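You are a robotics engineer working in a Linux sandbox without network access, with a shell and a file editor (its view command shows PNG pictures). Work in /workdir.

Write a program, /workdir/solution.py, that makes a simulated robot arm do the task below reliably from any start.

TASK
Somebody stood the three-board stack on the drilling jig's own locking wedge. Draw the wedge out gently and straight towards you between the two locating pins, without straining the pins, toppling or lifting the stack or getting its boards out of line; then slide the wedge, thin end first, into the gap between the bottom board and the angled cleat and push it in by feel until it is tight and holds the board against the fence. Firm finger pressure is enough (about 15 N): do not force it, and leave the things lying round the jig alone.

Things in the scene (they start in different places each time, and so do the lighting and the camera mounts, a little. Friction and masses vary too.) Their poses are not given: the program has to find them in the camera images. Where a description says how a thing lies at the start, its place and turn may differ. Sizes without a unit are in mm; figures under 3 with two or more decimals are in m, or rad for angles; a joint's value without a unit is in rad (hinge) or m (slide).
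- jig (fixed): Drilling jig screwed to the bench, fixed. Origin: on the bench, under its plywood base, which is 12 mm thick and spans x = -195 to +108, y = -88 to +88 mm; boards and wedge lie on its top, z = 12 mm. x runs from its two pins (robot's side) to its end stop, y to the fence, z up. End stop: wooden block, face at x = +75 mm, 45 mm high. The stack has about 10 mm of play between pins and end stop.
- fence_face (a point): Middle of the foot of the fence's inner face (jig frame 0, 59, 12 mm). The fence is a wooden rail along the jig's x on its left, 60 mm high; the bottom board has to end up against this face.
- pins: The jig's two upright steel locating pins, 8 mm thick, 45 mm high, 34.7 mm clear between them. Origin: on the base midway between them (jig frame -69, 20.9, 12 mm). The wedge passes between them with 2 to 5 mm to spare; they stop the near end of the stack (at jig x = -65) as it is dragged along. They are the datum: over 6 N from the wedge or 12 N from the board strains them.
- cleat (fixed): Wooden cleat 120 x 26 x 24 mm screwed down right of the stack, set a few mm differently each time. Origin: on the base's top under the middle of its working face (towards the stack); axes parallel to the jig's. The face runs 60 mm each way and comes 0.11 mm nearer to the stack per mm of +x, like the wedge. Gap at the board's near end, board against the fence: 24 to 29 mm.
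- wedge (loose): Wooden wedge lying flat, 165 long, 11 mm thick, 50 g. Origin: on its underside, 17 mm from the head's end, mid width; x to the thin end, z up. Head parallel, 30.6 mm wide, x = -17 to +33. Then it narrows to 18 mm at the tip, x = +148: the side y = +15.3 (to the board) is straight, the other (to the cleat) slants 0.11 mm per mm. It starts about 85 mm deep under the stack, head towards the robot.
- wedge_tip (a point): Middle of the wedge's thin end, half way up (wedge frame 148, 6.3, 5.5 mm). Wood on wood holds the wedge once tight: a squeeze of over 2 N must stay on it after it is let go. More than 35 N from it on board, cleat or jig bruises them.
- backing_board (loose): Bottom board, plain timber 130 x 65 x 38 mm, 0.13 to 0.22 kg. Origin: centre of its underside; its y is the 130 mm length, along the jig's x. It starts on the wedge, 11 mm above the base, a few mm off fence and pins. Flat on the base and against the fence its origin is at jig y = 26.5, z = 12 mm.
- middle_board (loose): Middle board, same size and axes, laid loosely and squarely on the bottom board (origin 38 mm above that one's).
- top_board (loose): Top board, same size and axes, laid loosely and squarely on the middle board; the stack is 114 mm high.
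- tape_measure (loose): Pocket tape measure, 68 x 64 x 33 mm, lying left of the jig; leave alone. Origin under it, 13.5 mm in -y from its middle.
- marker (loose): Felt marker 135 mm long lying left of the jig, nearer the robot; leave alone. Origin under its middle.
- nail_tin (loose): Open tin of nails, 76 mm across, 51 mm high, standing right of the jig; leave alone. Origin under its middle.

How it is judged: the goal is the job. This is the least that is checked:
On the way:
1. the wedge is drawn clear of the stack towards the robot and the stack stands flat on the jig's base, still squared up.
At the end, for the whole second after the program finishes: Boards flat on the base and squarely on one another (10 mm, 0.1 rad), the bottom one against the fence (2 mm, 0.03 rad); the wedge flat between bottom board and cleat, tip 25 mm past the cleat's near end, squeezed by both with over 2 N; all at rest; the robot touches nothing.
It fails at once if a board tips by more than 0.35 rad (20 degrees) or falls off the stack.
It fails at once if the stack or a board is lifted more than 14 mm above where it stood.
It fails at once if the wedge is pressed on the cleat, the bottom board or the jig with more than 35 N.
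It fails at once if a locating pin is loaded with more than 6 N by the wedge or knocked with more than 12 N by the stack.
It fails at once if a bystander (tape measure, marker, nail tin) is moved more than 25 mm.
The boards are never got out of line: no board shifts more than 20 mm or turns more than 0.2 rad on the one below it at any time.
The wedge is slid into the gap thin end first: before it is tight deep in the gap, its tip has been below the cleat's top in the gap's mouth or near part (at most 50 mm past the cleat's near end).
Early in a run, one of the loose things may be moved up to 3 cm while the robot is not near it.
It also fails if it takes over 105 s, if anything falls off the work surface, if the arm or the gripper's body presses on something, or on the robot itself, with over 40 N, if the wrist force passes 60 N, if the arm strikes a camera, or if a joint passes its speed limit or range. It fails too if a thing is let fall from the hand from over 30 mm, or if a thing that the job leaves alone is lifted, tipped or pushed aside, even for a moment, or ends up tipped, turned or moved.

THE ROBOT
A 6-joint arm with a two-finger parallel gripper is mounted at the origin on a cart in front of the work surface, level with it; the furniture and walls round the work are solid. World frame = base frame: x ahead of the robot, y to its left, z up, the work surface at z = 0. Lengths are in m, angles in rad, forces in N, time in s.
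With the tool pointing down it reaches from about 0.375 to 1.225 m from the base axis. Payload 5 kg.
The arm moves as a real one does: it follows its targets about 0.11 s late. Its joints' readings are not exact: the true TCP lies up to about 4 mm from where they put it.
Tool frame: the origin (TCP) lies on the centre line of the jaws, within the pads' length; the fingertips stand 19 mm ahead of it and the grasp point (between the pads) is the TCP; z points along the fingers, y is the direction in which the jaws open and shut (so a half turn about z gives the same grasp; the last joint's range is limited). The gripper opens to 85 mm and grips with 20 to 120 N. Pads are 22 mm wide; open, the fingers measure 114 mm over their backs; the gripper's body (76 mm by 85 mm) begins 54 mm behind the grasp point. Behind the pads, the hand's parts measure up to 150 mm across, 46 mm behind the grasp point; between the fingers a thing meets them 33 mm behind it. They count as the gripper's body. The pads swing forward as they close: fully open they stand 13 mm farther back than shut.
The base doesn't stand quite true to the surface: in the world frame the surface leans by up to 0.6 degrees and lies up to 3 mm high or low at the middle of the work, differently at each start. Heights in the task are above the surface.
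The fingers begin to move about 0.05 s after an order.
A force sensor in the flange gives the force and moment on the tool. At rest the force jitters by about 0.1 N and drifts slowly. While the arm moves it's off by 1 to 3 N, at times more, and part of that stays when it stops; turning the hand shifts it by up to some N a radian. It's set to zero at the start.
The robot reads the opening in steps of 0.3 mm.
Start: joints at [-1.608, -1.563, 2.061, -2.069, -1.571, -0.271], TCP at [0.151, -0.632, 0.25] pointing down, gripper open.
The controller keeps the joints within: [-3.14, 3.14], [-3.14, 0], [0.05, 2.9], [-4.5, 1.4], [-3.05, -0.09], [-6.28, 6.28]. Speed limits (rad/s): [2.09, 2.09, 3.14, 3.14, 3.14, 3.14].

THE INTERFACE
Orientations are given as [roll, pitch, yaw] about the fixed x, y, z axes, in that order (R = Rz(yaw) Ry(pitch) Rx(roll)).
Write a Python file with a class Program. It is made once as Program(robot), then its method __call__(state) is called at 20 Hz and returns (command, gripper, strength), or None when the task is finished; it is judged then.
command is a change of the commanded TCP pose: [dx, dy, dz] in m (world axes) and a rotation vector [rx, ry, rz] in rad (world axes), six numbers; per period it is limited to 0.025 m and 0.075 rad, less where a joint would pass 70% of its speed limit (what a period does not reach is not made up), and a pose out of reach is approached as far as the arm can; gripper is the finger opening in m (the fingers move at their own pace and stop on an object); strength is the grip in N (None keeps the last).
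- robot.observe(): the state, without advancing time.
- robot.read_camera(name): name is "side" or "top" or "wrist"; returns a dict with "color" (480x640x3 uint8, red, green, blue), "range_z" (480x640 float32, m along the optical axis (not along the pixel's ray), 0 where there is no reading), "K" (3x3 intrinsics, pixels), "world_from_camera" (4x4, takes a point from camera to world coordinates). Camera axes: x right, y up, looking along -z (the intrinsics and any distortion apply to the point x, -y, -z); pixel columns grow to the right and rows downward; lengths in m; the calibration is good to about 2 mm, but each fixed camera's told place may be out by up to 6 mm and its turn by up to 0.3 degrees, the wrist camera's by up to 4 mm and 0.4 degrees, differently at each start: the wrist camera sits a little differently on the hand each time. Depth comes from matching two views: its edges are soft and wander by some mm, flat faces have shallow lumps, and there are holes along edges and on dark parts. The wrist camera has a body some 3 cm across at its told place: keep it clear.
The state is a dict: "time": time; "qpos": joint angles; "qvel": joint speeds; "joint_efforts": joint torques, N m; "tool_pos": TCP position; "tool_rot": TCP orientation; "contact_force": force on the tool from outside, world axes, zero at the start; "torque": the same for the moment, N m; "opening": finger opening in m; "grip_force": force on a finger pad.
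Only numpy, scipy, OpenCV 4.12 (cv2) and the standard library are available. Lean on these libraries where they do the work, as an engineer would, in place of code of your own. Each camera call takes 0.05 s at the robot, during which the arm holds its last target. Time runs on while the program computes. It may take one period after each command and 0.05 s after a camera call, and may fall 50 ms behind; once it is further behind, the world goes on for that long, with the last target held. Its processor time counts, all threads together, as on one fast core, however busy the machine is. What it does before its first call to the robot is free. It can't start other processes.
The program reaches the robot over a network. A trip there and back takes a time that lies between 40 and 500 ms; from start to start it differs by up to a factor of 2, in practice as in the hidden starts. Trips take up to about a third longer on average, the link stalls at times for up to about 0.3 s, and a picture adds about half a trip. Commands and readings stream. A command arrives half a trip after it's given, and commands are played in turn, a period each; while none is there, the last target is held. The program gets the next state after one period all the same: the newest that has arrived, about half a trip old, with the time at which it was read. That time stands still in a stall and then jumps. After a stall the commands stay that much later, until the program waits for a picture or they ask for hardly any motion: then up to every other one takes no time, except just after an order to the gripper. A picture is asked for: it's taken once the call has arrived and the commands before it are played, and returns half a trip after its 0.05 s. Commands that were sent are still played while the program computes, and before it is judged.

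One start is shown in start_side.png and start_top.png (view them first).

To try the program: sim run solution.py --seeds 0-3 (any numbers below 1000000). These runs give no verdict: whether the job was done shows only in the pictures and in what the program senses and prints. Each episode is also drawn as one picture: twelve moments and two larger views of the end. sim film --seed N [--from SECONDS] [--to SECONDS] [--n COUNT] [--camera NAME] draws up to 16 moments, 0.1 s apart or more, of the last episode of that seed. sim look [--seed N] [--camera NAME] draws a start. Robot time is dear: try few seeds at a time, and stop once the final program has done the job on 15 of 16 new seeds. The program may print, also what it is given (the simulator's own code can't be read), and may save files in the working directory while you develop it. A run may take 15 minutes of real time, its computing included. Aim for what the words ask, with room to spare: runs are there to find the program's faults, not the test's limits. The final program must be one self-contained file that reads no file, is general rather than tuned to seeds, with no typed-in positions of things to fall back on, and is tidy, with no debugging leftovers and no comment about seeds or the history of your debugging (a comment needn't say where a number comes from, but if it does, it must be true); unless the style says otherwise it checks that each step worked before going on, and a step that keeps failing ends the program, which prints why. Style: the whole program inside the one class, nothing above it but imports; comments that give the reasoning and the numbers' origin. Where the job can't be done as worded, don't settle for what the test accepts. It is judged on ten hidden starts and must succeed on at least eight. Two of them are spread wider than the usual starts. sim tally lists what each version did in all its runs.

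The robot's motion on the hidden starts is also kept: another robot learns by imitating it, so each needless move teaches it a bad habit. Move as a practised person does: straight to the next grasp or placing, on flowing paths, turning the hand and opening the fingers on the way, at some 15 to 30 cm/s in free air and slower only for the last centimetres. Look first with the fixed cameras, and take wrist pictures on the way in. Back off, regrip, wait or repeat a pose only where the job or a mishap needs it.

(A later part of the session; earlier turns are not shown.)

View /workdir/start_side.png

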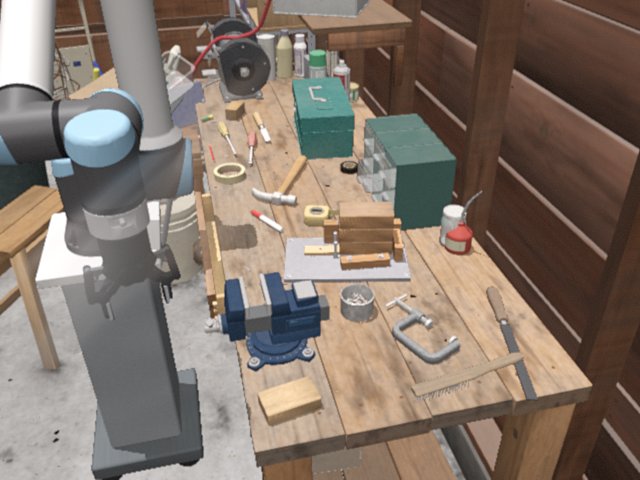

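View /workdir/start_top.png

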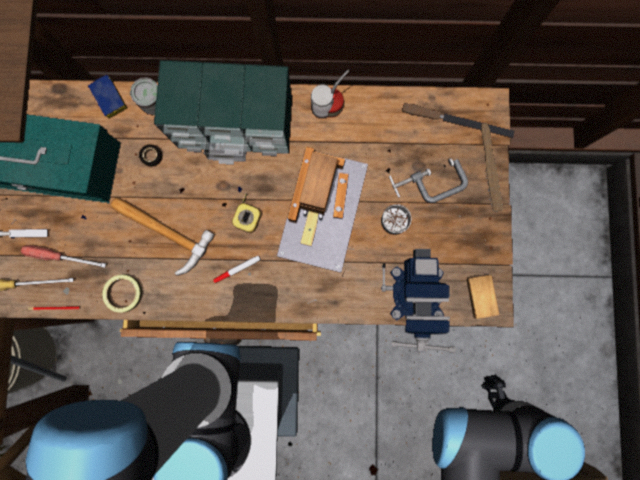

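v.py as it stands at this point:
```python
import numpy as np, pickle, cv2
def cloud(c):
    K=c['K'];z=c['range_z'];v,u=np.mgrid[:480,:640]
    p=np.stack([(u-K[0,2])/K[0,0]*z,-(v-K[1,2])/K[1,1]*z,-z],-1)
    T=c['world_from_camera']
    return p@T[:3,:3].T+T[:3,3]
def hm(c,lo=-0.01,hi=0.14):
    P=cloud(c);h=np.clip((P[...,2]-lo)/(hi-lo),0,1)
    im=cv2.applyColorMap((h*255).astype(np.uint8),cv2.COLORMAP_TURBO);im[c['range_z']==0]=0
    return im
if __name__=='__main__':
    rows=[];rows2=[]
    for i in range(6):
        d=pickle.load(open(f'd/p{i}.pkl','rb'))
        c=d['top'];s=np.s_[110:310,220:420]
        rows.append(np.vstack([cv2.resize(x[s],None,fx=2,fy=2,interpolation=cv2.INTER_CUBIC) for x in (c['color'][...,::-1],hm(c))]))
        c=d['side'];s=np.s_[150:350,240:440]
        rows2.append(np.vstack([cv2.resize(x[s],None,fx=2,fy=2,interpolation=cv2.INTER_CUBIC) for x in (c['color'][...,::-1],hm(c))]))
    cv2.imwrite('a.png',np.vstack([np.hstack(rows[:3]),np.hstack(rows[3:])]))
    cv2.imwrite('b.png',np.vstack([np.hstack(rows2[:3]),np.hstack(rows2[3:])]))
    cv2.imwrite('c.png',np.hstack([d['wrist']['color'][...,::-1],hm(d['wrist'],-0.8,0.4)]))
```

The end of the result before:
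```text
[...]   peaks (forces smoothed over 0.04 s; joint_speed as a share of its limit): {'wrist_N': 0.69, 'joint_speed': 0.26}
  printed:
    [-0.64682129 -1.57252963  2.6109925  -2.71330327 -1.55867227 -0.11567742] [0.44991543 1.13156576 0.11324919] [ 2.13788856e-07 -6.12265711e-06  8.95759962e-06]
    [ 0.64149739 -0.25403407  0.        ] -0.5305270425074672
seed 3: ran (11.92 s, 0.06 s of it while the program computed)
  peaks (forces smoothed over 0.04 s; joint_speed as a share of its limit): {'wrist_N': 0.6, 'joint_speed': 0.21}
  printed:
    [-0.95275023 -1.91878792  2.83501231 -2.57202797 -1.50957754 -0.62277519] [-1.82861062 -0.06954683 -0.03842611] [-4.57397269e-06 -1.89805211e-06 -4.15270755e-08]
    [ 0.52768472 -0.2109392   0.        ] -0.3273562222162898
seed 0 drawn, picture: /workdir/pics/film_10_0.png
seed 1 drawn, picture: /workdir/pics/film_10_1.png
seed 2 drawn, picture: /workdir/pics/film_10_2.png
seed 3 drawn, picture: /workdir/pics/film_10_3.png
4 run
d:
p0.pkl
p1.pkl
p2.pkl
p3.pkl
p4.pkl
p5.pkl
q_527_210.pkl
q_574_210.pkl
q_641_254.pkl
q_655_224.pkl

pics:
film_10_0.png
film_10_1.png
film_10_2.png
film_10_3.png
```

```bash
cd /workdir; cat > v2.py <<'E'
from v import *
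import glob
fs=sorted(glob.glob('d/q_*'))
for nm,f in (('a',fs[0]),('b',fs[2])):
    D=pickle.load(open(f,'rb'))
    cv2.imwrite(nm+'.png',np.vstack([np.hstack([D[k]['color'][...,::-1],hm(D[k],0,.08)]) for k in ('w1','w2','w3')]))
cv2.imwrite('c.png',np.vstack([np.hstack([pickle.load(open(f,'rb'))[k]['color'][...,::-1] for k in ('side','top2')]) for f in fs[:2]]))
E
python3 v2.py
```

View /workdir/a.png

View /workdir/b.png

View /workdir/c.png

View /workdir/pics/film_10_3.png

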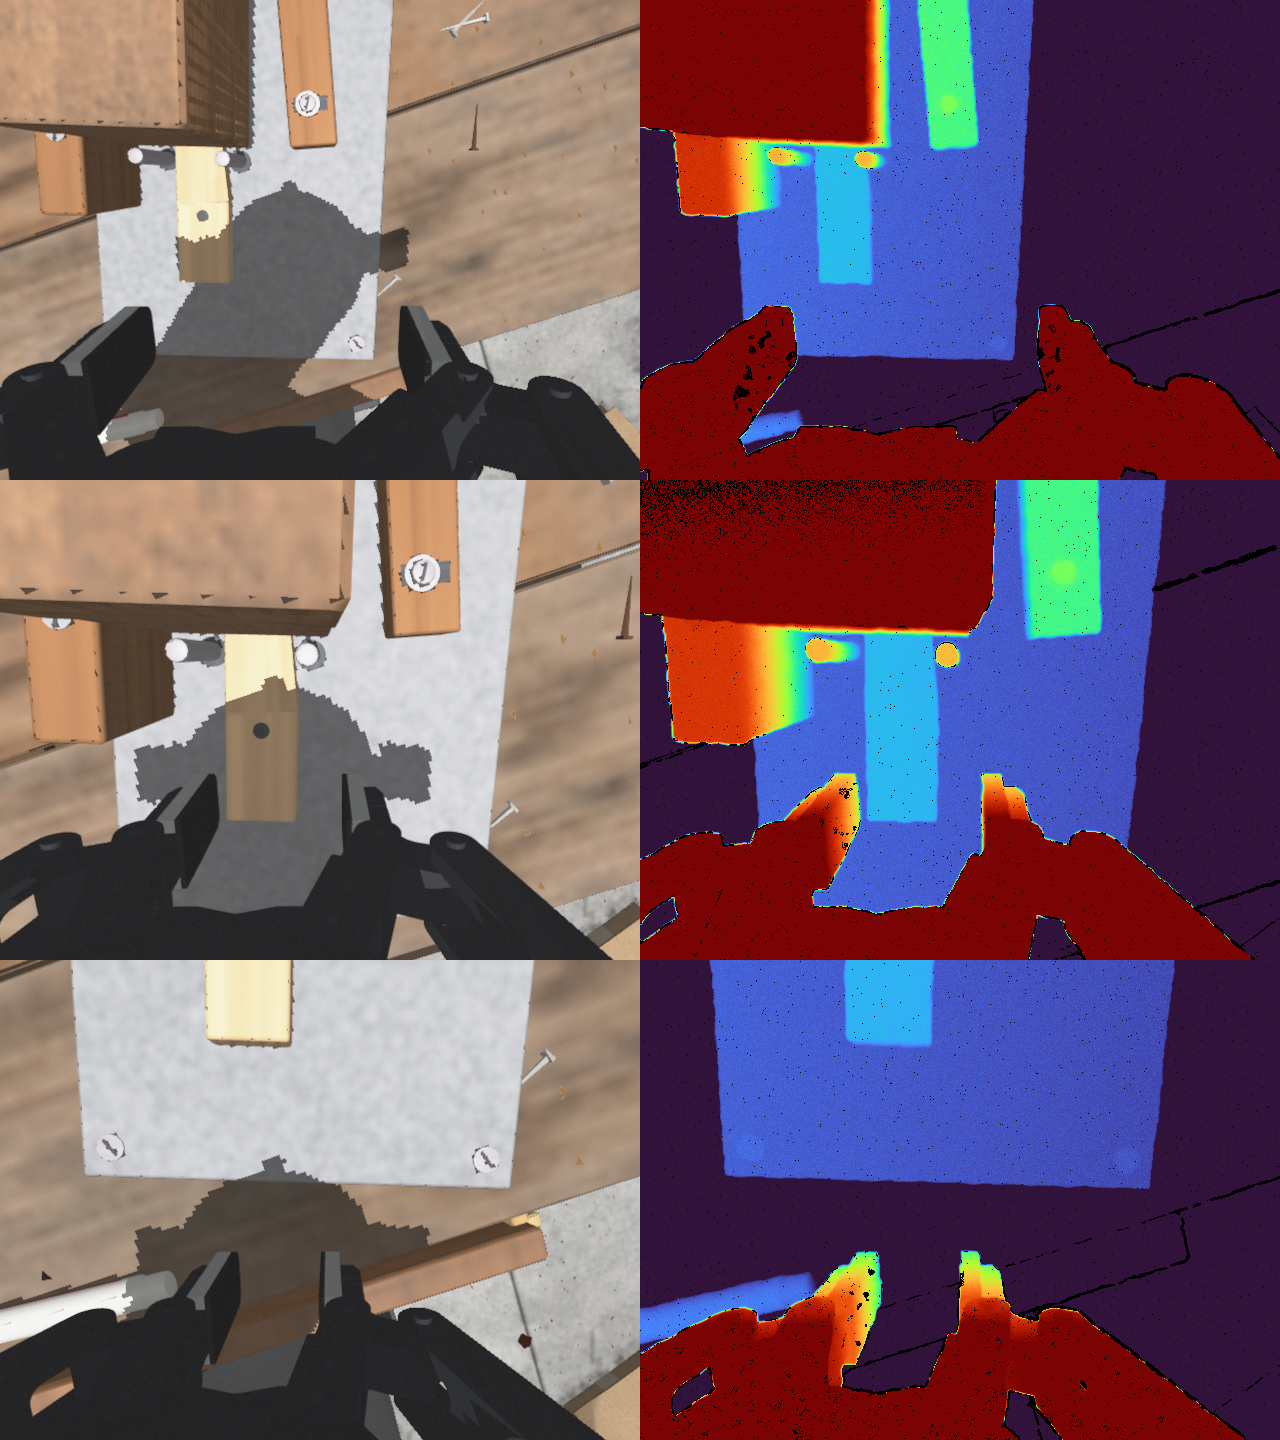

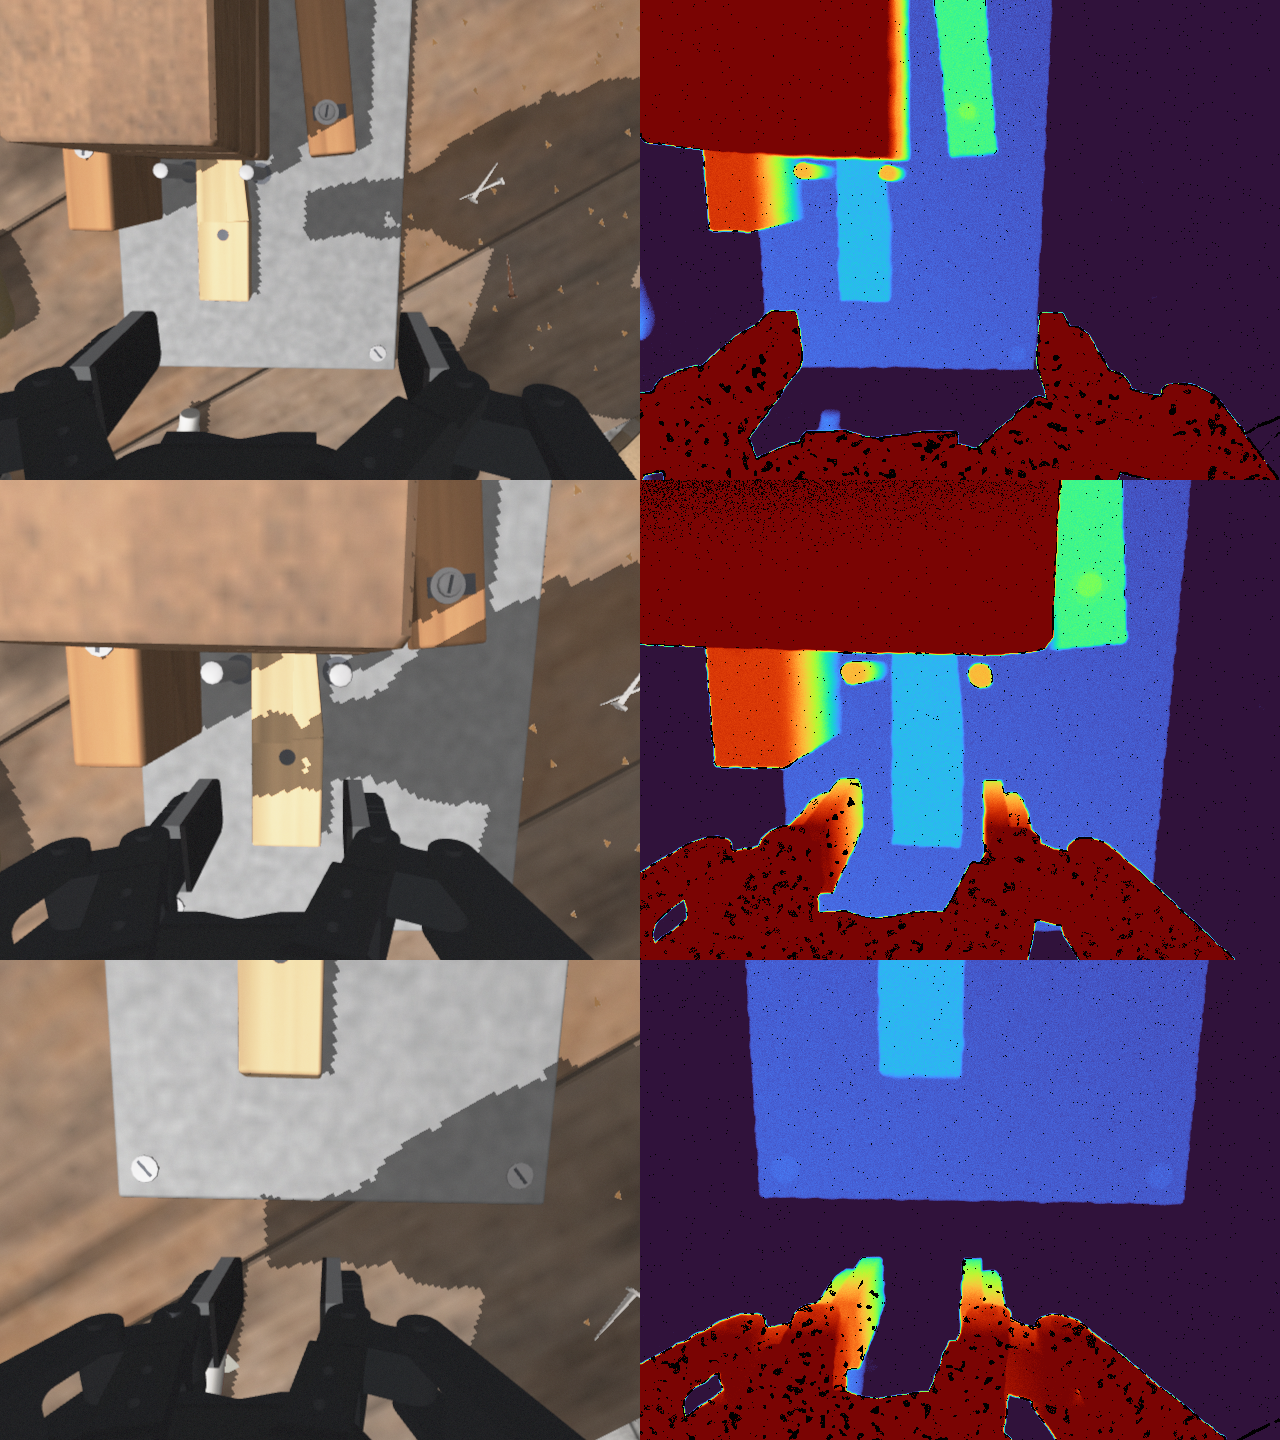

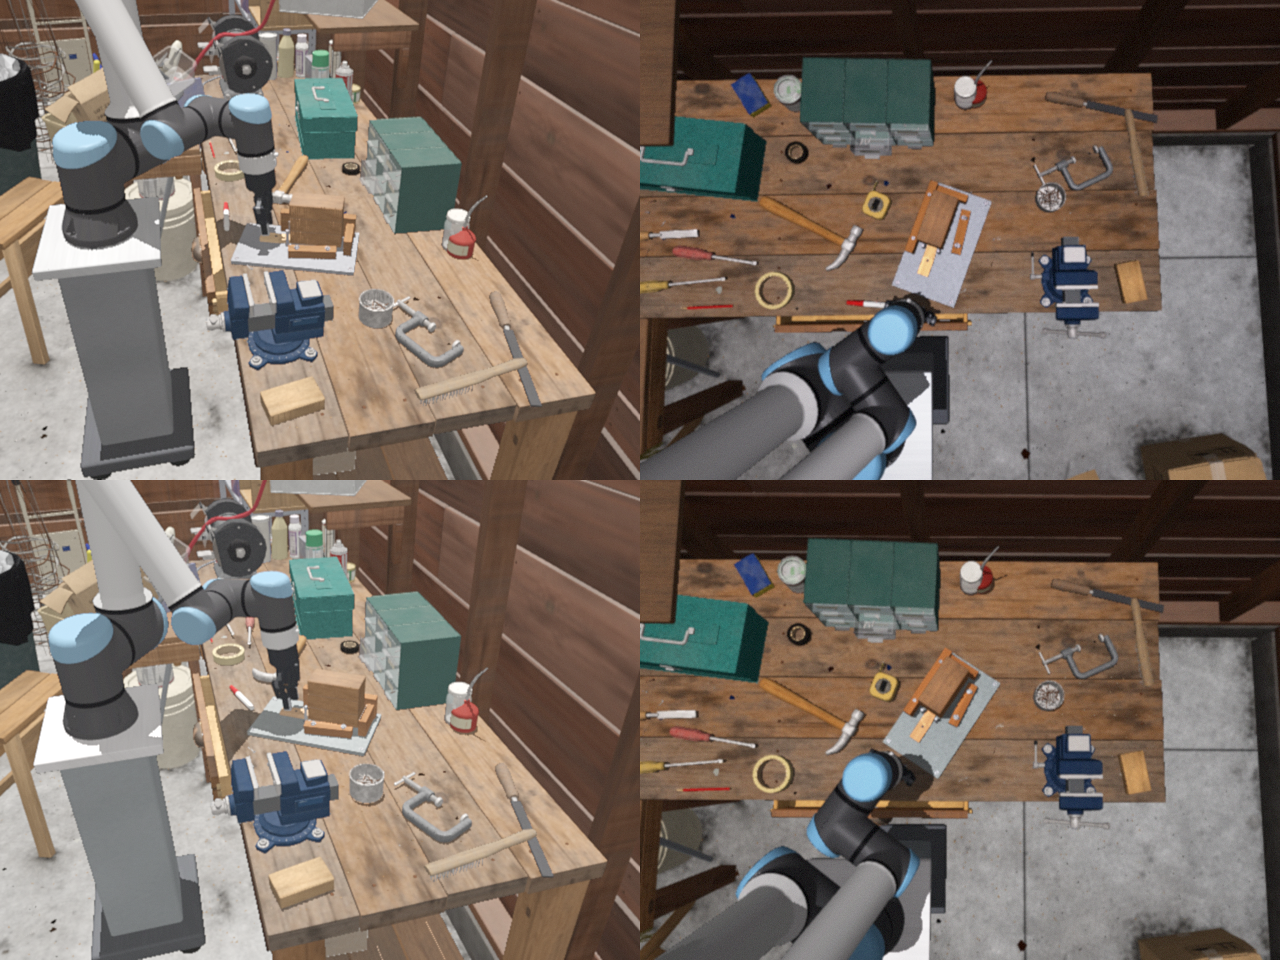

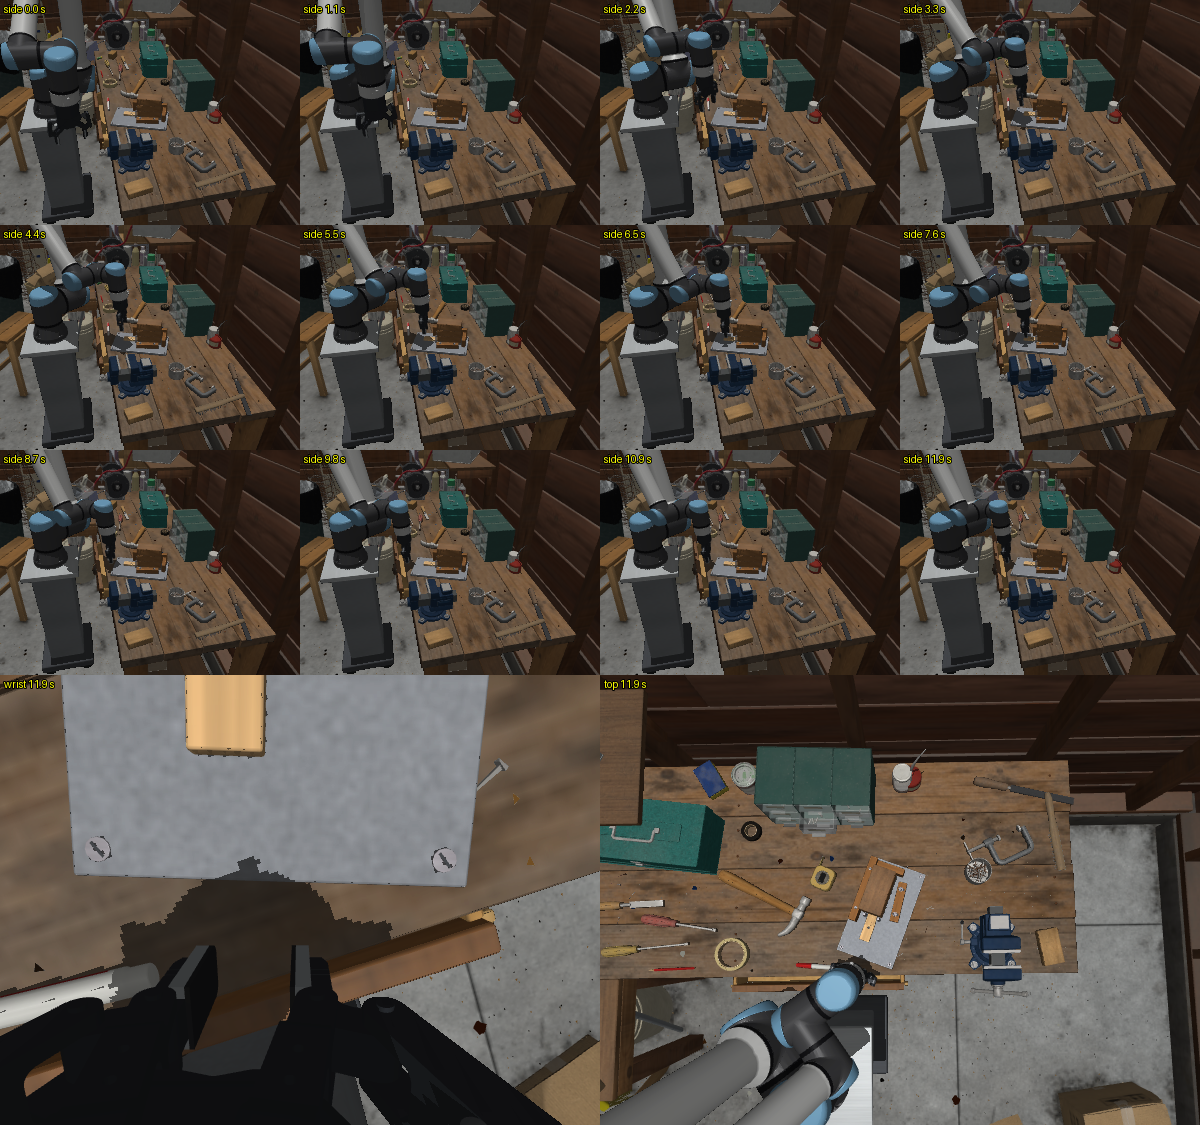

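```bash
cd /workdir; cat > v3.py <<'E'
from v import *
import glob
from scipy.spatial.transform import Rotation as R
np.set_printoptions(precision=5,suppress=True,linewidth=200)
fs=sorted(glob.glob('d/q_*'));ims=[]
for f in fs:
    D=pickle.load(open(f,'rb'))
    for k in ('w0','w1','w2','w3'):
        c=D[k];T=np.eye(4);T[:3,:3]=R.from_euler('xyz',c['st']['tool_rot']).as_matrix();T[:3,3]=c['st']['tool_pos']
        M=np.linalg.inv(T)@c['world_from_camera'];print(k,M[:3,3]*1000,R.from_matrix(M[:3,:3]).as_rotvec(),c['st']['opening'],(T[:3,3]-c['cmd'][0])*1000, c['st']['contact_force'])
D=pickle.load(open(fs[2],'rb'))
rows=[]
for k,ul,ur in (('w1',50,370),('w2',130,310),('w3',150,300)):
    c=D[k];g=(255*(c['color'][...,::-1]/255.)**.6).astype(np.uint8)
    rows.append(np.hstack([cv2.resize(g[280:400,u:u+130],None,fx=4,fy=4,interpolation=cv2.INTER_CUBIC) for u in (ul,ur)]))
cv2.imwrite('a.png',np.vstack(rows))
rows=[]
for f in fs:
    c=pickle.load(open(f,'rb'))['w1']['color'].astype(np.float32)
    s=(c[...,0]-c[...,2])/(c[...,0]+c[...,2]+10);rows.append(np.clip(s*500+60,0,255).astype(np.uint8))
cv2.imwrite('b.png',np.vstack([np.hstack(rows[:2]),np.hstack(rows[2:])]))
E
python3 v3.py
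```

View /workdir/a.png

View /workdir/b.png

```text
w0 [  65.46025   21.82251 -123.59376] [2.07284 2.08273 0.28072] 0.084864 [-0.16348 -0.15694  0.09576] [-2.2999   0.24149 -0.47111]
w1 [  65.83921   19.03774 -122.34192] [2.07829 2.07755 0.27961] 0.084864 [-0.00566  0.00613 -0.00048] [-2.21063 -0.32934 -0.1211 ]
w2 [  65.83701   19.0344  -122.34368] [2.0783  2.07755 0.2796 ] 0.045968 [-0.0058   0.00278 -0.0016 ] [-2.0954   0.54222 -0.05148]
w3 [  65.83426   19.03285 -122.33833] [2.0783  2.07754 0.27962] 0.030736 [-0.00239 -0.00013  0.00321] [-1.54138  0.43986 -0.07182]
w0 [  65.9674    21.72393 -123.41806] [2.07459 2.08091 0.28044] 0.084864 [-0.38714 -0.45766  0.23548] [-7.79377 -2.01471 -1.52642]
w1 [  65.83759   19.04032 -122.34142] [2.07829 2.07755 0.27961] 0.084864 [0.00614 0.00225 0.00479] [-7.78545 -1.69883 -0.75974]
w2 [  65.82722   19.03069 -122.33799] [2.07829 2.07753 0.27964] 0.045968 [ 0.01046 -0.01367  0.00829] [-7.85845 -1.3324  -0.78602]
w3 [  65.83751   19.0342  -122.34582] [2.0783  2.07755 0.27961] 0.030736 [ 0.00199 -0.00382  0.00038] [-7.22194 -1.68955 -0.84047]
w0 [  65.44008   22.04105 -123.67091] [2.07391 2.08165 0.28048] 0.084864 [-0.22965 -0.16144  0.08179] [0.25763 2.10181 0.50554]
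w1 [  65.83525   19.02837 -122.34121] [2.0783  2.07753 0.27961] 0.084864 [-0.00378 -0.00298  0.00558] [-0.17828  1.62738  0.45882]
w2 [  65.83171   19.03075 -122.33771] [2.0783  2.07753 0.27962] 0.045968 [ 0.00127 -0.00347  0.00869] [-0.28662  1.91073  0.37442]
w3 [  65.82789   19.02944 -122.34028] [2.07829 2.07754 0.27961] 0.030736 [ 0.00216 -0.00648  0.0071 ] [0.33414 1.26035 0.1696 ]
w0 [  64.49721   21.70486 -123.74585] [2.07231 2.08341 0.28058] 0.084864 [-0.2604  -0.17949  0.09318] [2.14937 7.43057 0.42806]
w1 [  65.8333    19.03702 -122.34194] [2.07828 2.07756 0.27961] 0.084864 [0.00331 0.00791 0.00085] [1.8307  7.24641 0.72833]
w2 [  65.83568   19.03469 -122.34395] [2.07829 2.07756 0.2796 ] 0.045968 [-0.00037  0.00604 -0.00097] [2.07555 7.1627  1.2618 ]
w3 [  65.83565   19.03233 -122.3403 ] [2.07829 2.07755 0.27962] 0.030736 [0.00012 0.00305 0.00204] [2.3876  7.72465 0.87549]
```

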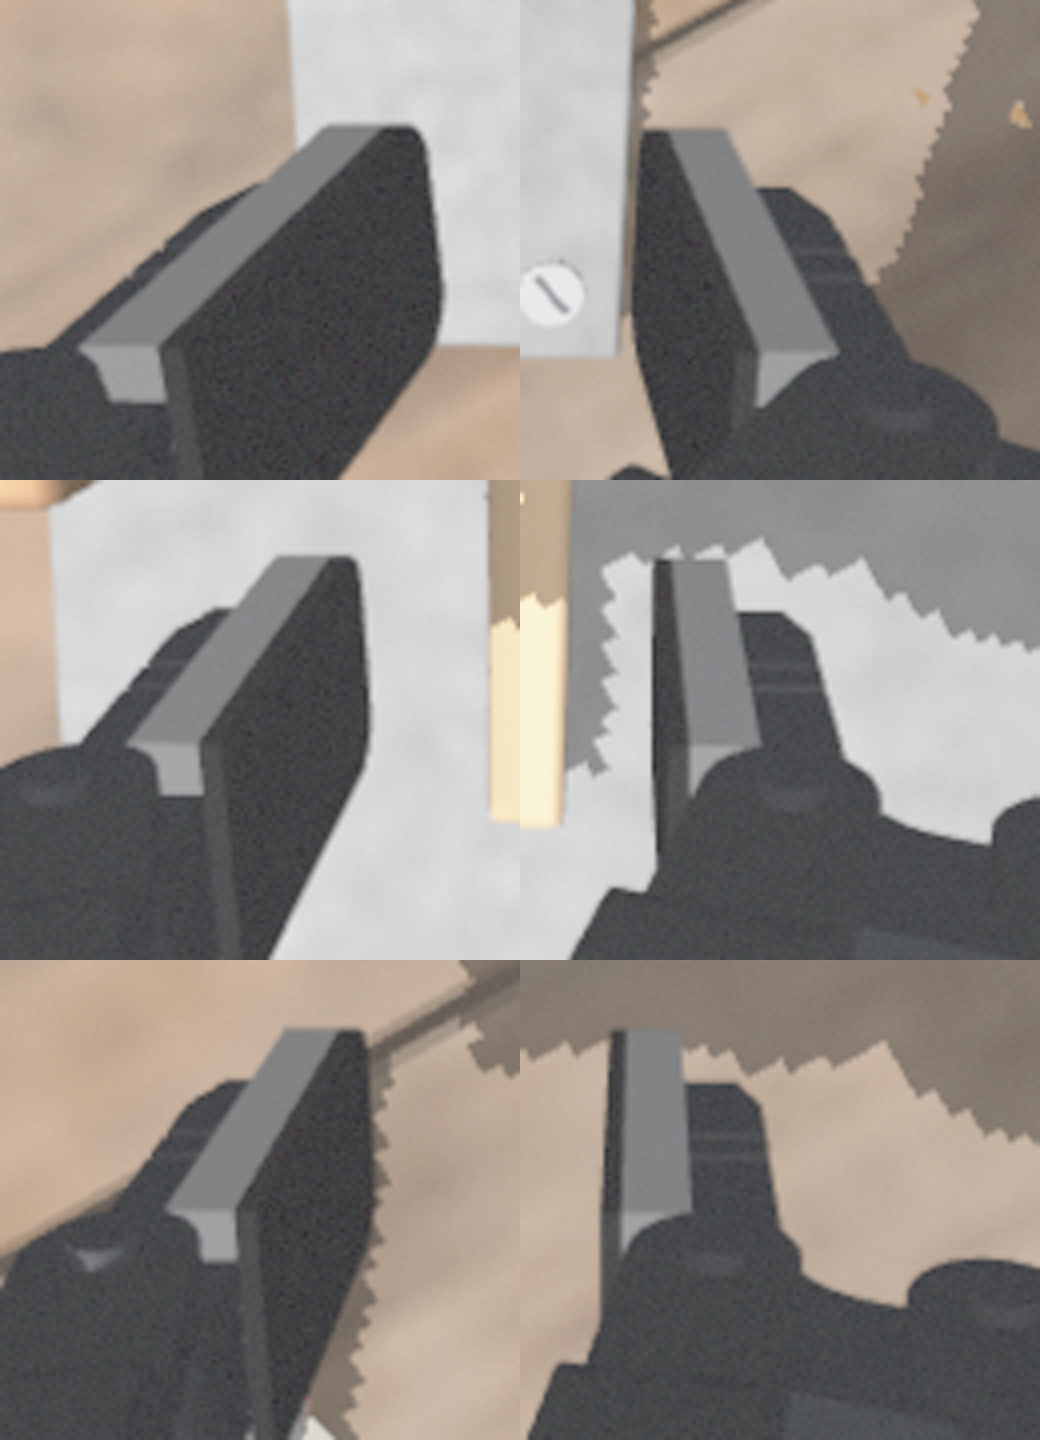

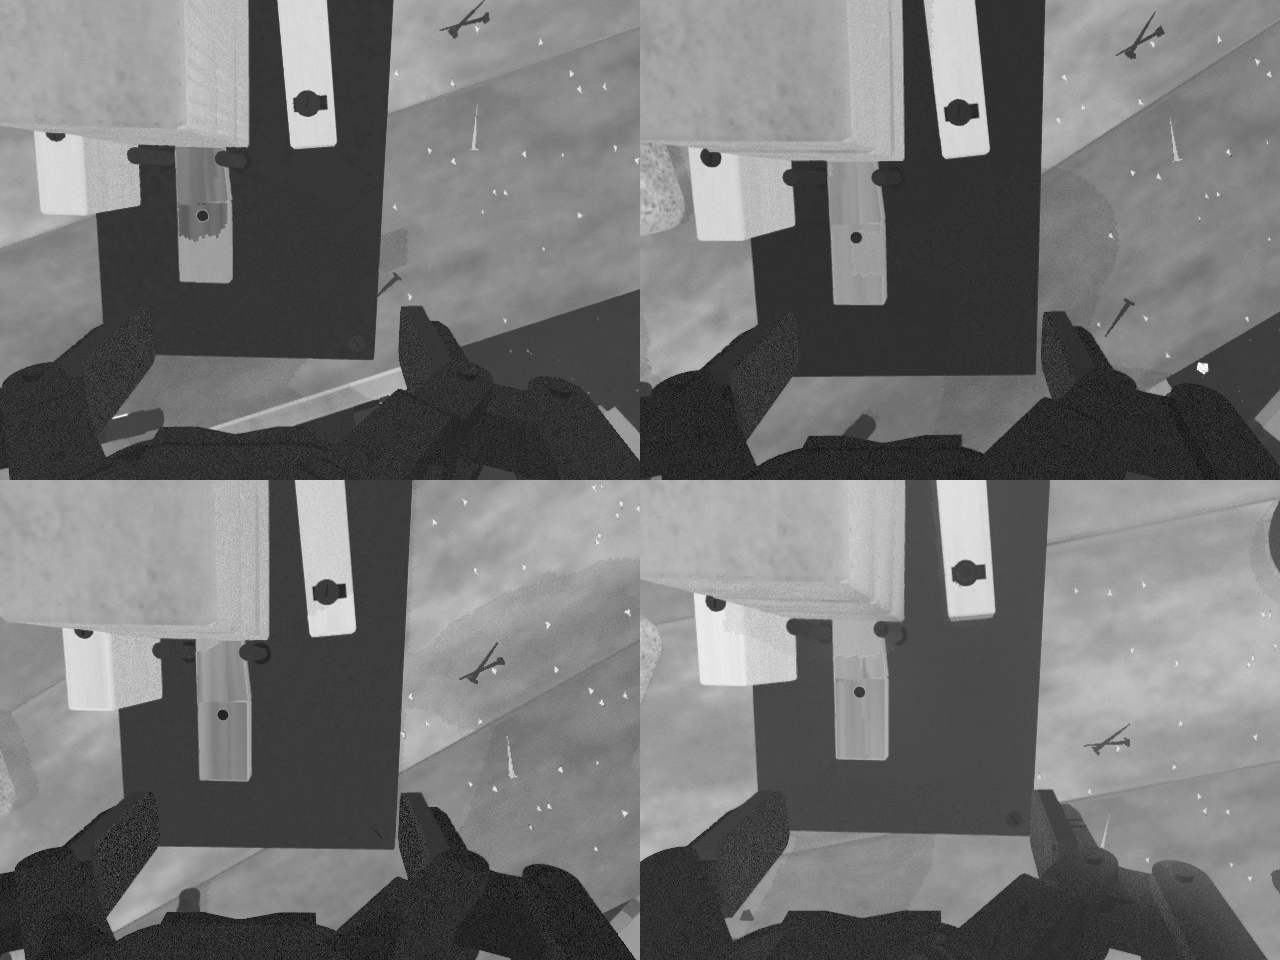

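```bash
cd /workdir; cat > per.py <<'E'
import numpy as np, cv2
from scipy.optimize import least_squares
class Per:
    MOUNT=((65.835,19.033,-122.341),(2.07829,2.07755,0.27961))
    PRIOR={'cam':(3,3,3,.004,.004,.004),'jig':(15,15,5,.008,.008,.05),'wedge':(8,3,.03),'cleat':(8,4,1e-4),'board':(5,4,.03),'depth':(.01,)}
    TIP=((0,30.6,46,85),(19,18.4,16.4,6))
    RUBBER=1.9
    def __init__(s):
        s.edges=[];s.planes=[]
    @staticmethod
    def frame(p,rv):
        T=np.eye(4);T[:3,:3]=cv2.Rodrigues(np.array(rv,float))[0];T[:3,3]=p;return T
    @staticmethod
    def apply(T,X): return X@T[:3,:3].T+T[:3,3]
    def start(s,o,yaw):
        s.jig0=s.frame(o,(0,0,yaw))
        s.x={'cam':np.zeros(6),'jig':np.zeros(6),'wedge':np.array([-124.,20,0]),'cleat':np.array([0.,-25,0]),'board':np.array([4.,23,0]),'depth':np.zeros(1)}
        s.x0={k:v.copy() for k,v in s.x.items()}
    def view(s,c,opening):
        col=c['color'].astype(np.float32);T=c['world_from_camera'].copy();T[:3,3]*=1000
        return dict(K=c['K'],z=c['range_z']*1000,told=T,opening=opening,warm=(col[...,0]-col[...,2])/(col[...,0]+col[...,2]+10),light=np.log(col.mean(2)+20))
    def cam_from(s,x,v,body):
        d=s.frame(x['cam'][:3],x['cam'][3:])
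        if body=='hand': return np.linalg.inv(s.frame(*s.MOUNT)@d)
        T=np.linalg.inv(v['told']@d)@s.jig0@s.frame(x['jig'][:3],x['jig'][3:])
        if body!='jig':
            a,b,c=x[body];T=T@s.frame((a,b,0),(0,0,c))
        return T
    @staticmethod
    def project(v,Q):
        K=v['K'];return np.stack([K[0,2]-K[0,0]*Q[:,0]/Q[:,2],K[1,2]+K[1,1]*Q[:,1]/Q[:,2]],1)
    @staticmethod
    def sample(im,uv,mode=cv2.INTER_LINEAR):
        uv=np.atleast_3d(uv.astype(np.float32)) 
        return cv2.remap(im,uv[...,0],uv[...,1],mode,borderMode=cv2.BORDER_REPLICATE)
    def outlines(s,v):
        # (body, from, to, z bottom, z top, +1 if wood inside) counter-clockwise
        L=[('jig',(-190,-88),(100,-88),12,12,-1),('jig',(-115,88),(-190,88),12,12,-1),('jig',(-195,83),(-195,-83),12,12,-1),
           ('wedge',(58,15.3),(-14,15.3),12,23,1),('wedge',(-17,12),(-17,-12),12,23,1),('wedge',(-14,-15.3),(31,-15.3),12,23,1),
           ('cleat',(50,5.5),(-56,-6.16),12,36,1),('cleat',(-59.3,-9.5),(-57.1,-29.4),12,36,1),
           ('board',(-60,-32.5),(60,-32.5),23,23,1)]
        for body,a,b,z0,z1,sg in L:
            eye=np.linalg.inv(s.cam_from(s.x,v,body))[:3,3]
            a=np.array(a,float);b=np.array(b,float);out=np.array([b[1]-a[1],a[0]-b[0]])
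            seen=(eye[:2]-a)@out>0
            if body=='board' and not seen: continue
            z=z0 if seen else z1
            yield body,np.r_[a,z],np.r_[b,z],'warm',sg
    def pads(s,v):
        h=v['opening']/2;t=np.interp(v['opening'],*s.TIP);r=h+s.RUBBER
        yield 'hand',(11,-h-6.5,t),(11,-h-1.5,t),'light',1
        yield 'hand',(11,h+1.5,t),(11,h+6.5,t),'light',1
        yield 'hand',(11,-r,t-3),(11,-r,t-34),'light',-1
        yield 'hand',(11,r,t-34),(11,r,t-3),'light',-1
        yield 'hand',(7,-h,t),(-7,-h,t),'light',1
        yield 'hand',(-7,h,t),(7,h,t),'light',1
    def find(s,v,body,a,b,key,sg,reach):
        T=s.cam_from(s.x,v,body);a=np.array(a,float);b=np.array(b,float)
        X=np.linspace(a,b,int(np.clip(np.linalg.norm(b-a)/3,8,30)));Q=s.apply(T,X);uv=s.project(v,Q)
        d=uv[-1]-uv[0];n=np.array([-d[1],d[0]])/np.hypot(*d)
        w=int(reach*v['K'][0,0]/-Q[:,2].mean())+3
        t=np.arange(-w,w+.1,.5);g=s.sample(v[key],uv[:,None]+t[:,None]*n)
        g=cv2.GaussianBlur(g,(7,1),1.2);step=sg*(g[:,:-2]-g[:,2:]);t=t[1:-1]
        i=np.clip(step.argmax(1),1,len(t)-2);r=np.arange(len(X));l,m,h=step[r,i-1],step[r,i],step[r,i+1]
        hit=uv+(t[i]+.25*(l-h)/np.minimum(l-2*m+h,-1e-6))[:,None]*n
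        ok=(m>=l)&(m>=h)&(m>.02)&(hit>4).all(1)&(hit<(635,475)).all(1)
        if body!='hand':
            z=s.sample(v['z'],hit[:,None]+np.array([-4,0,4])[:,None]*n,cv2.INTER_NEAREST)
            ok&=(np.where(z>0,z,1e4).min(1)>-Q[:,2]-(45 if body=='board' else 25))&(z>0).any(1)
        return v,body,X[ok],hit[ok],n
    def floor(s,v):
        X=np.array([(x,y,12) for x in range(-185,60,10) for y in range(-80,81,10)],float)
        T=s.cam_from(s.x,v,'jig');Q=s.apply(T,X);uv=s.project(v,Q)
        z=s.sample(v['z'],uv[:,None],cv2.INTER_NEAREST)[:,0]
        flat=s.sample(v['warm'],uv[:,None])[:,0]
        ok=(uv>4).all(1)&(uv<(635,475)).all(1)&(abs(z+Q[:,2])<8)
        return v,Q[ok]*(z[ok]/-Q[ok,2])[:,None]
    def solve(s,edges,planes):
        keys=list(s.x);cut=np.cumsum([len(s.x[k]) for k in keys])[:-1]
        sig=np.concatenate([s.PRIOR[k] for k in keys]);x0=np.concatenate([s.x0[k] for k in keys])
        un=lambda u:dict(zip(keys,np.split(x0+u*sig,cut)))
        def res(u):
            x=un(u);r=[];T={}
            for v,body,X,hit,n in edges:
                k=id(v),body
                if k not in T:T[k]=s.cam_from(x,v,body)
                r.append((s.project(v,s.apply(T[k],X))-hit)@n)
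            for v,Q in planes:
                r.append((s.apply(np.linalg.inv(s.cam_from(x,v,'jig')),Q*(1+x['depth'][0]))[:,2]-12)/2)
            r=np.concatenate(r)*2
            return np.r_[r/(1+r*r/2)**.25,u]
        u=least_squares(res,(np.concatenate([s.x[k] for k in keys])-x0)/sig,method='lm',xtol=1e-3,ftol=1e-2).x
        s.x=un(u)
    def fit(s,v,rounds):
        for reach in rounds:
            E=[s.find(v,*e,reach) for e in s.outlines(v) if reach<15 or e[0]=='jig']+[s.find(v,*e,min(reach,5)) for e in s.pads(v)]
            P=[s.floor(v)]
            s.solve(s.edges+E,s.planes+P)
        s.edges+=E;s.planes+=P
        return E
E
cat > t.py <<'E'
from per import *
import pickle,glob,time
np.set_printoptions(precision=2,suppress=True,linewidth=200)
ims=[]
for f in sorted(glob.glob('d/q_*')):
  D=pickle.load(open(f,'rb'));print(f)
  for ks in (('w0',),('w1','w2')):
    p=Per();p.start(D['jig'][0]*1000,D['jig'][1])
    for k in ks:
        t=time.time();v=p.view(D[k],D[k]['st']['opening']*1000);E=p.fit(v,(22,8,2) if k!='w2' else (3,1.5));t=time.time()-t
        x=p.x;print(k,'%.2fs'%t,*[f'{a}{np.where(np.array(p.PRIOR[a])<.1,x[a]*(57.3 if a!="depth" else 100),x[a])}' for a in x])
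        if k!='w0':print('    ',' '.join('%s:%d %.2f/%.2f'%(b[0],len(X),np.median(r),np.std(r)) for v,b,X,h,n in E if len(X) for r in [(p.project(v,p.apply(p.cam_from(x,v,b),X))-h)@n]))
        im=D[k]['color'][...,::-1].copy()
        for v,b,X,h,n in E:
            for q in h: cv2.circle(im,tuple(np.round(q).astype(int)),1,(0,0,255),-1)
        for y in (20.9-21.35,20.9+21.35):
            a=np.linspace(0,6.28,12);X=np.c_[-69+4*np.cos(a),y+4*np.sin(a),a*0+57]
            for q in p.project(v,p.apply(p.cam_from(x,v,'jig'),X)): im[int(round(q[1])),int(round(q[0]))]=(255,0,0)
        if k!='w0':ims.append(im)
cv2.imwrite('a.png',np.vstack([np.hstack(ims[i:i+2]) for i in (0,2,6)]))
E
python3 t.py
```

View /workdir/a.png

```text
d/q_527_210.pkl
w0 0.70s cam[-0.87  1.09 -1.17  0.56 -0.04  0.06] jig[ 3.43  9.07 -4.62  0.84 -0.62 -1.79] wedge[-125.2    19.6     0.11] cleat[ -1.   -25.91   0.  ] board[ 3.98 25.19  0.28] depth[0.42]
w1 0.62s cam[-0.86  1.06 -1.19  0.55 -0.03  0.11] jig[ 3.28  9.24 -4.55  0.84 -0.65 -1.75] wedge[-125.19   19.55    0.11] cleat[ -1.   -25.95  -0.  ] board[ 3.99 25.11  0.26] depth[0.46]
     j:22 -0.03/0.61 j:19 -0.05/0.11 j:25 0.01/0.10 w:24 0.31/0.30 w:8 -0.06/0.22 w:15 0.54/0.23 c:19 -0.00/0.09 c:3 -0.03/0.13 b:18 -0.00/0.08 h:8 -1.65/0.15 h:8 -0.18/1.56 h:10 -1.05/0.30 h:10 -0.24/0.08 h:8 0.89/0.16 h:8 0.54/0.24
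w2 0.34s cam[-2.27  1.98 -1.48  0.18 -0.67  0.09] jig[ 2.37  7.94 -5.91  0.21 -0.35 -1.64] wedge[-125.21   19.39    0.11] cleat[ -1.17 -26.14   0.  ] board[ 3.99 25.01  0.22] depth[0.47]
     j:16 0.09/0.10 j:12 0.05/0.11 w:24 0.21/0.14 w:8 -0.09/0.08 w:15 0.17/0.11 c:16 0.12/0.13 c:8 -0.10/0.15 h:5 -3.40/2.41 h:2 -2.73/2.79 h:10 -0.73/0.30 h:10 0.92/0.33 h:8 1.83/0.12 h:8 -0.49/0.13
d/q_574_210.pkl
w0 0.60s cam[-2.01  2.91 -0.11  0.64 -0.1  -0.07] jig[-4.22  2.75  0.15  0.73  0.04  0.01] wedge[-126.97   21.16   -0.44] cleat[  1.82 -23.58  -0.  ] board[ 4.01 23.69 -0.64] depth[0.59]
w1 0.65s cam[-2.01  2.91 -0.17  0.64 -0.1  -0.09] jig[-4.27  2.67  0.07  0.76  0.03 -0.03] wedge[-126.94   21.18   -0.42] cleat[  1.9  -23.52  -0.  ] board[ 4.01 23.72 -0.58] depth[0.61]
     j:19 -0.03/0.14 j:14 -0.04/0.07 j:26 0.01/0.10 w:24 0.39/0.26 w:8 -0.03/0.07 w:15 0.59/0.10 c:20 0.01/0.14 c:5 0.01/0.10 b:20 -0.01/0.09 h:8 -1.45/1.43 h:3 -2.22/2.91 h:10 -0.57/0.22 h:10 -0.24/0.08 h:8 1.18/0.18 h:8 0.51/0.15
w2 0.34s cam[-3.29  3.91 -0.46  0.26 -0.65 -0.05] jig[-5.08  1.76 -0.89  0.22  0.33  0.15] wedge[-126.84   21.01   -0.41] cleat[  1.55 -23.6   -0.  ] board[ 4.01 23.62 -0.65] depth[0.56]
     j:17 0.00/0.09 j:7 0.25/0.10 j:2 -0.32/0.10 w:24 0.16/0.21 w:8 -0.03/0.21 w:15 0.00/0.11 c:8 -0.18/0.09 h:4 -2.24/2.35 h:2 -2.48/2.39 h:10 -0.36/0.18 h:10 0.82/0.22 h:8 1.68/0.29 h:8 -0.47/0.10
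d/q_641_254.pkl
w0 0.34s cam[-0.69  3.63  1.15  0.5   0.16  0.22] jig[-1.32 -1.06 -3.83  0.76 -0.08 -0.94] wedge[-129.47   20.75   -0.13] cleat[  1.06 -24.37  -0.  ] board[ 4.   25.55 -0.06] depth[0.53]
w1 0.40s cam[-0.75  3.41  1.83  0.6   0.18  0.29] jig[-1.1  -0.88 -3.12  0.75 -0.11 -0.88] wedge[-129.51   20.71   -0.16] cleat[  1.04 -24.42   0.  ] board[ 4.   25.44  0.04] depth[0.51]
     j:18 -0.03/0.10 j:15 -0.07/0.05 j:27 0.01/0.14 w:24 0.39/0.30 w:8 0.01/0.15 w:15 0.53/0.13 c:20 0.00/0.09 c:3 0.04/0.07 b:20 -0.02/0.11 h:8 -1.13/0.21 h:8 -0.12/0.28 h:10 -0.78/0.23 h:10 -0.20/0.16 h:8 1.23/0.29 h:8 0.48/1.47
w2 0.25s cam[-1.79  4.37  1.54  0.21 -0.26  0.34] jig[-1.98 -1.61 -4.05  0.32  0.25 -0.7 ] wedge[-129.49   20.53   -0.19] cleat[  0.61 -24.51  -0.  ] board[ 4.   25.33 -0.03] depth[0.46]
     j:17 0.05/0.09 j:9 0.25/0.07 j:2 -0.28/0.08 w:24 0.17/0.35 w:8 -0.07/0.16 w:15 -0.06/0.11 c:6 -0.18/0.22 h:8 -0.04/0.15 h:8 -0.14/0.14 h:10 -0.35/0.16 h:10 0.77/0.26 h:8 1.47/0.15 h:8 -0.64/0.15
d/q_655_224.pkl
w0 0.39s cam[2.42 2.28 0.67 0.59 0.14 0.11] jig[ 8.62 -3.16 -3.33  0.55  0.17 -1.47] wedge[-126.98   19.59   -0.15] cleat[ -0.21 -25.78   0.  ] board[ 4.02 25.76 -0.36] depth[0.43]
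w1 0.35s cam[2.34 2.3  0.63 0.6  0.12 0.15] jig[ 8.61 -3.03 -3.35  0.5   0.15 -1.41] wedge[-126.96   19.57   -0.17] cleat[  0.11 -25.8   -0.  ] board[ 4.03 25.63 -0.5 ] depth[0.4]
     j:18 -0.04/0.09 j:18 -0.06/0.08 j:27 -0.03/0.10 w:24 0.38/0.24 w:8 0.01/0.10 w:15 0.68/0.06 c:18 -0.01/0.08 c:6 1.43/2.11 b:17 -0.01/0.10 h:8 -2.38/1.74 h:8 -0.01/1.94 h:10 -0.65/0.24 h:10 -0.09/0.10 h:8 0.59/0.14 h:8 0.25/0.19
w2 0.24s cam[ 0.93  3.28  0.43  0.2  -0.52  0.04] jig[ 7.81 -4.46 -4.31 -0.21  0.47 -1.32] wedge[-126.86   19.28   -0.05] cleat[ -0.5  -26.14   0.  ] board[ 4.04 25.38 -0.6 ] depth[0.31]
     j:18 0.10/0.07 j:12 0.21/0.10 j:4 -0.23/0.08 w:24 0.14/0.09 w:8 0.03/0.08 w:15 -0.03/0.10 c:8 0.56/0.12 c:8 -0.18/0.17 h:8 -0.76/1.69 h:8 0.19/0.05 h:10 -0.55/0.25 h:10 1.15/0.35 h:8 1.55/0.15 h:8 -0.48/0.15
```

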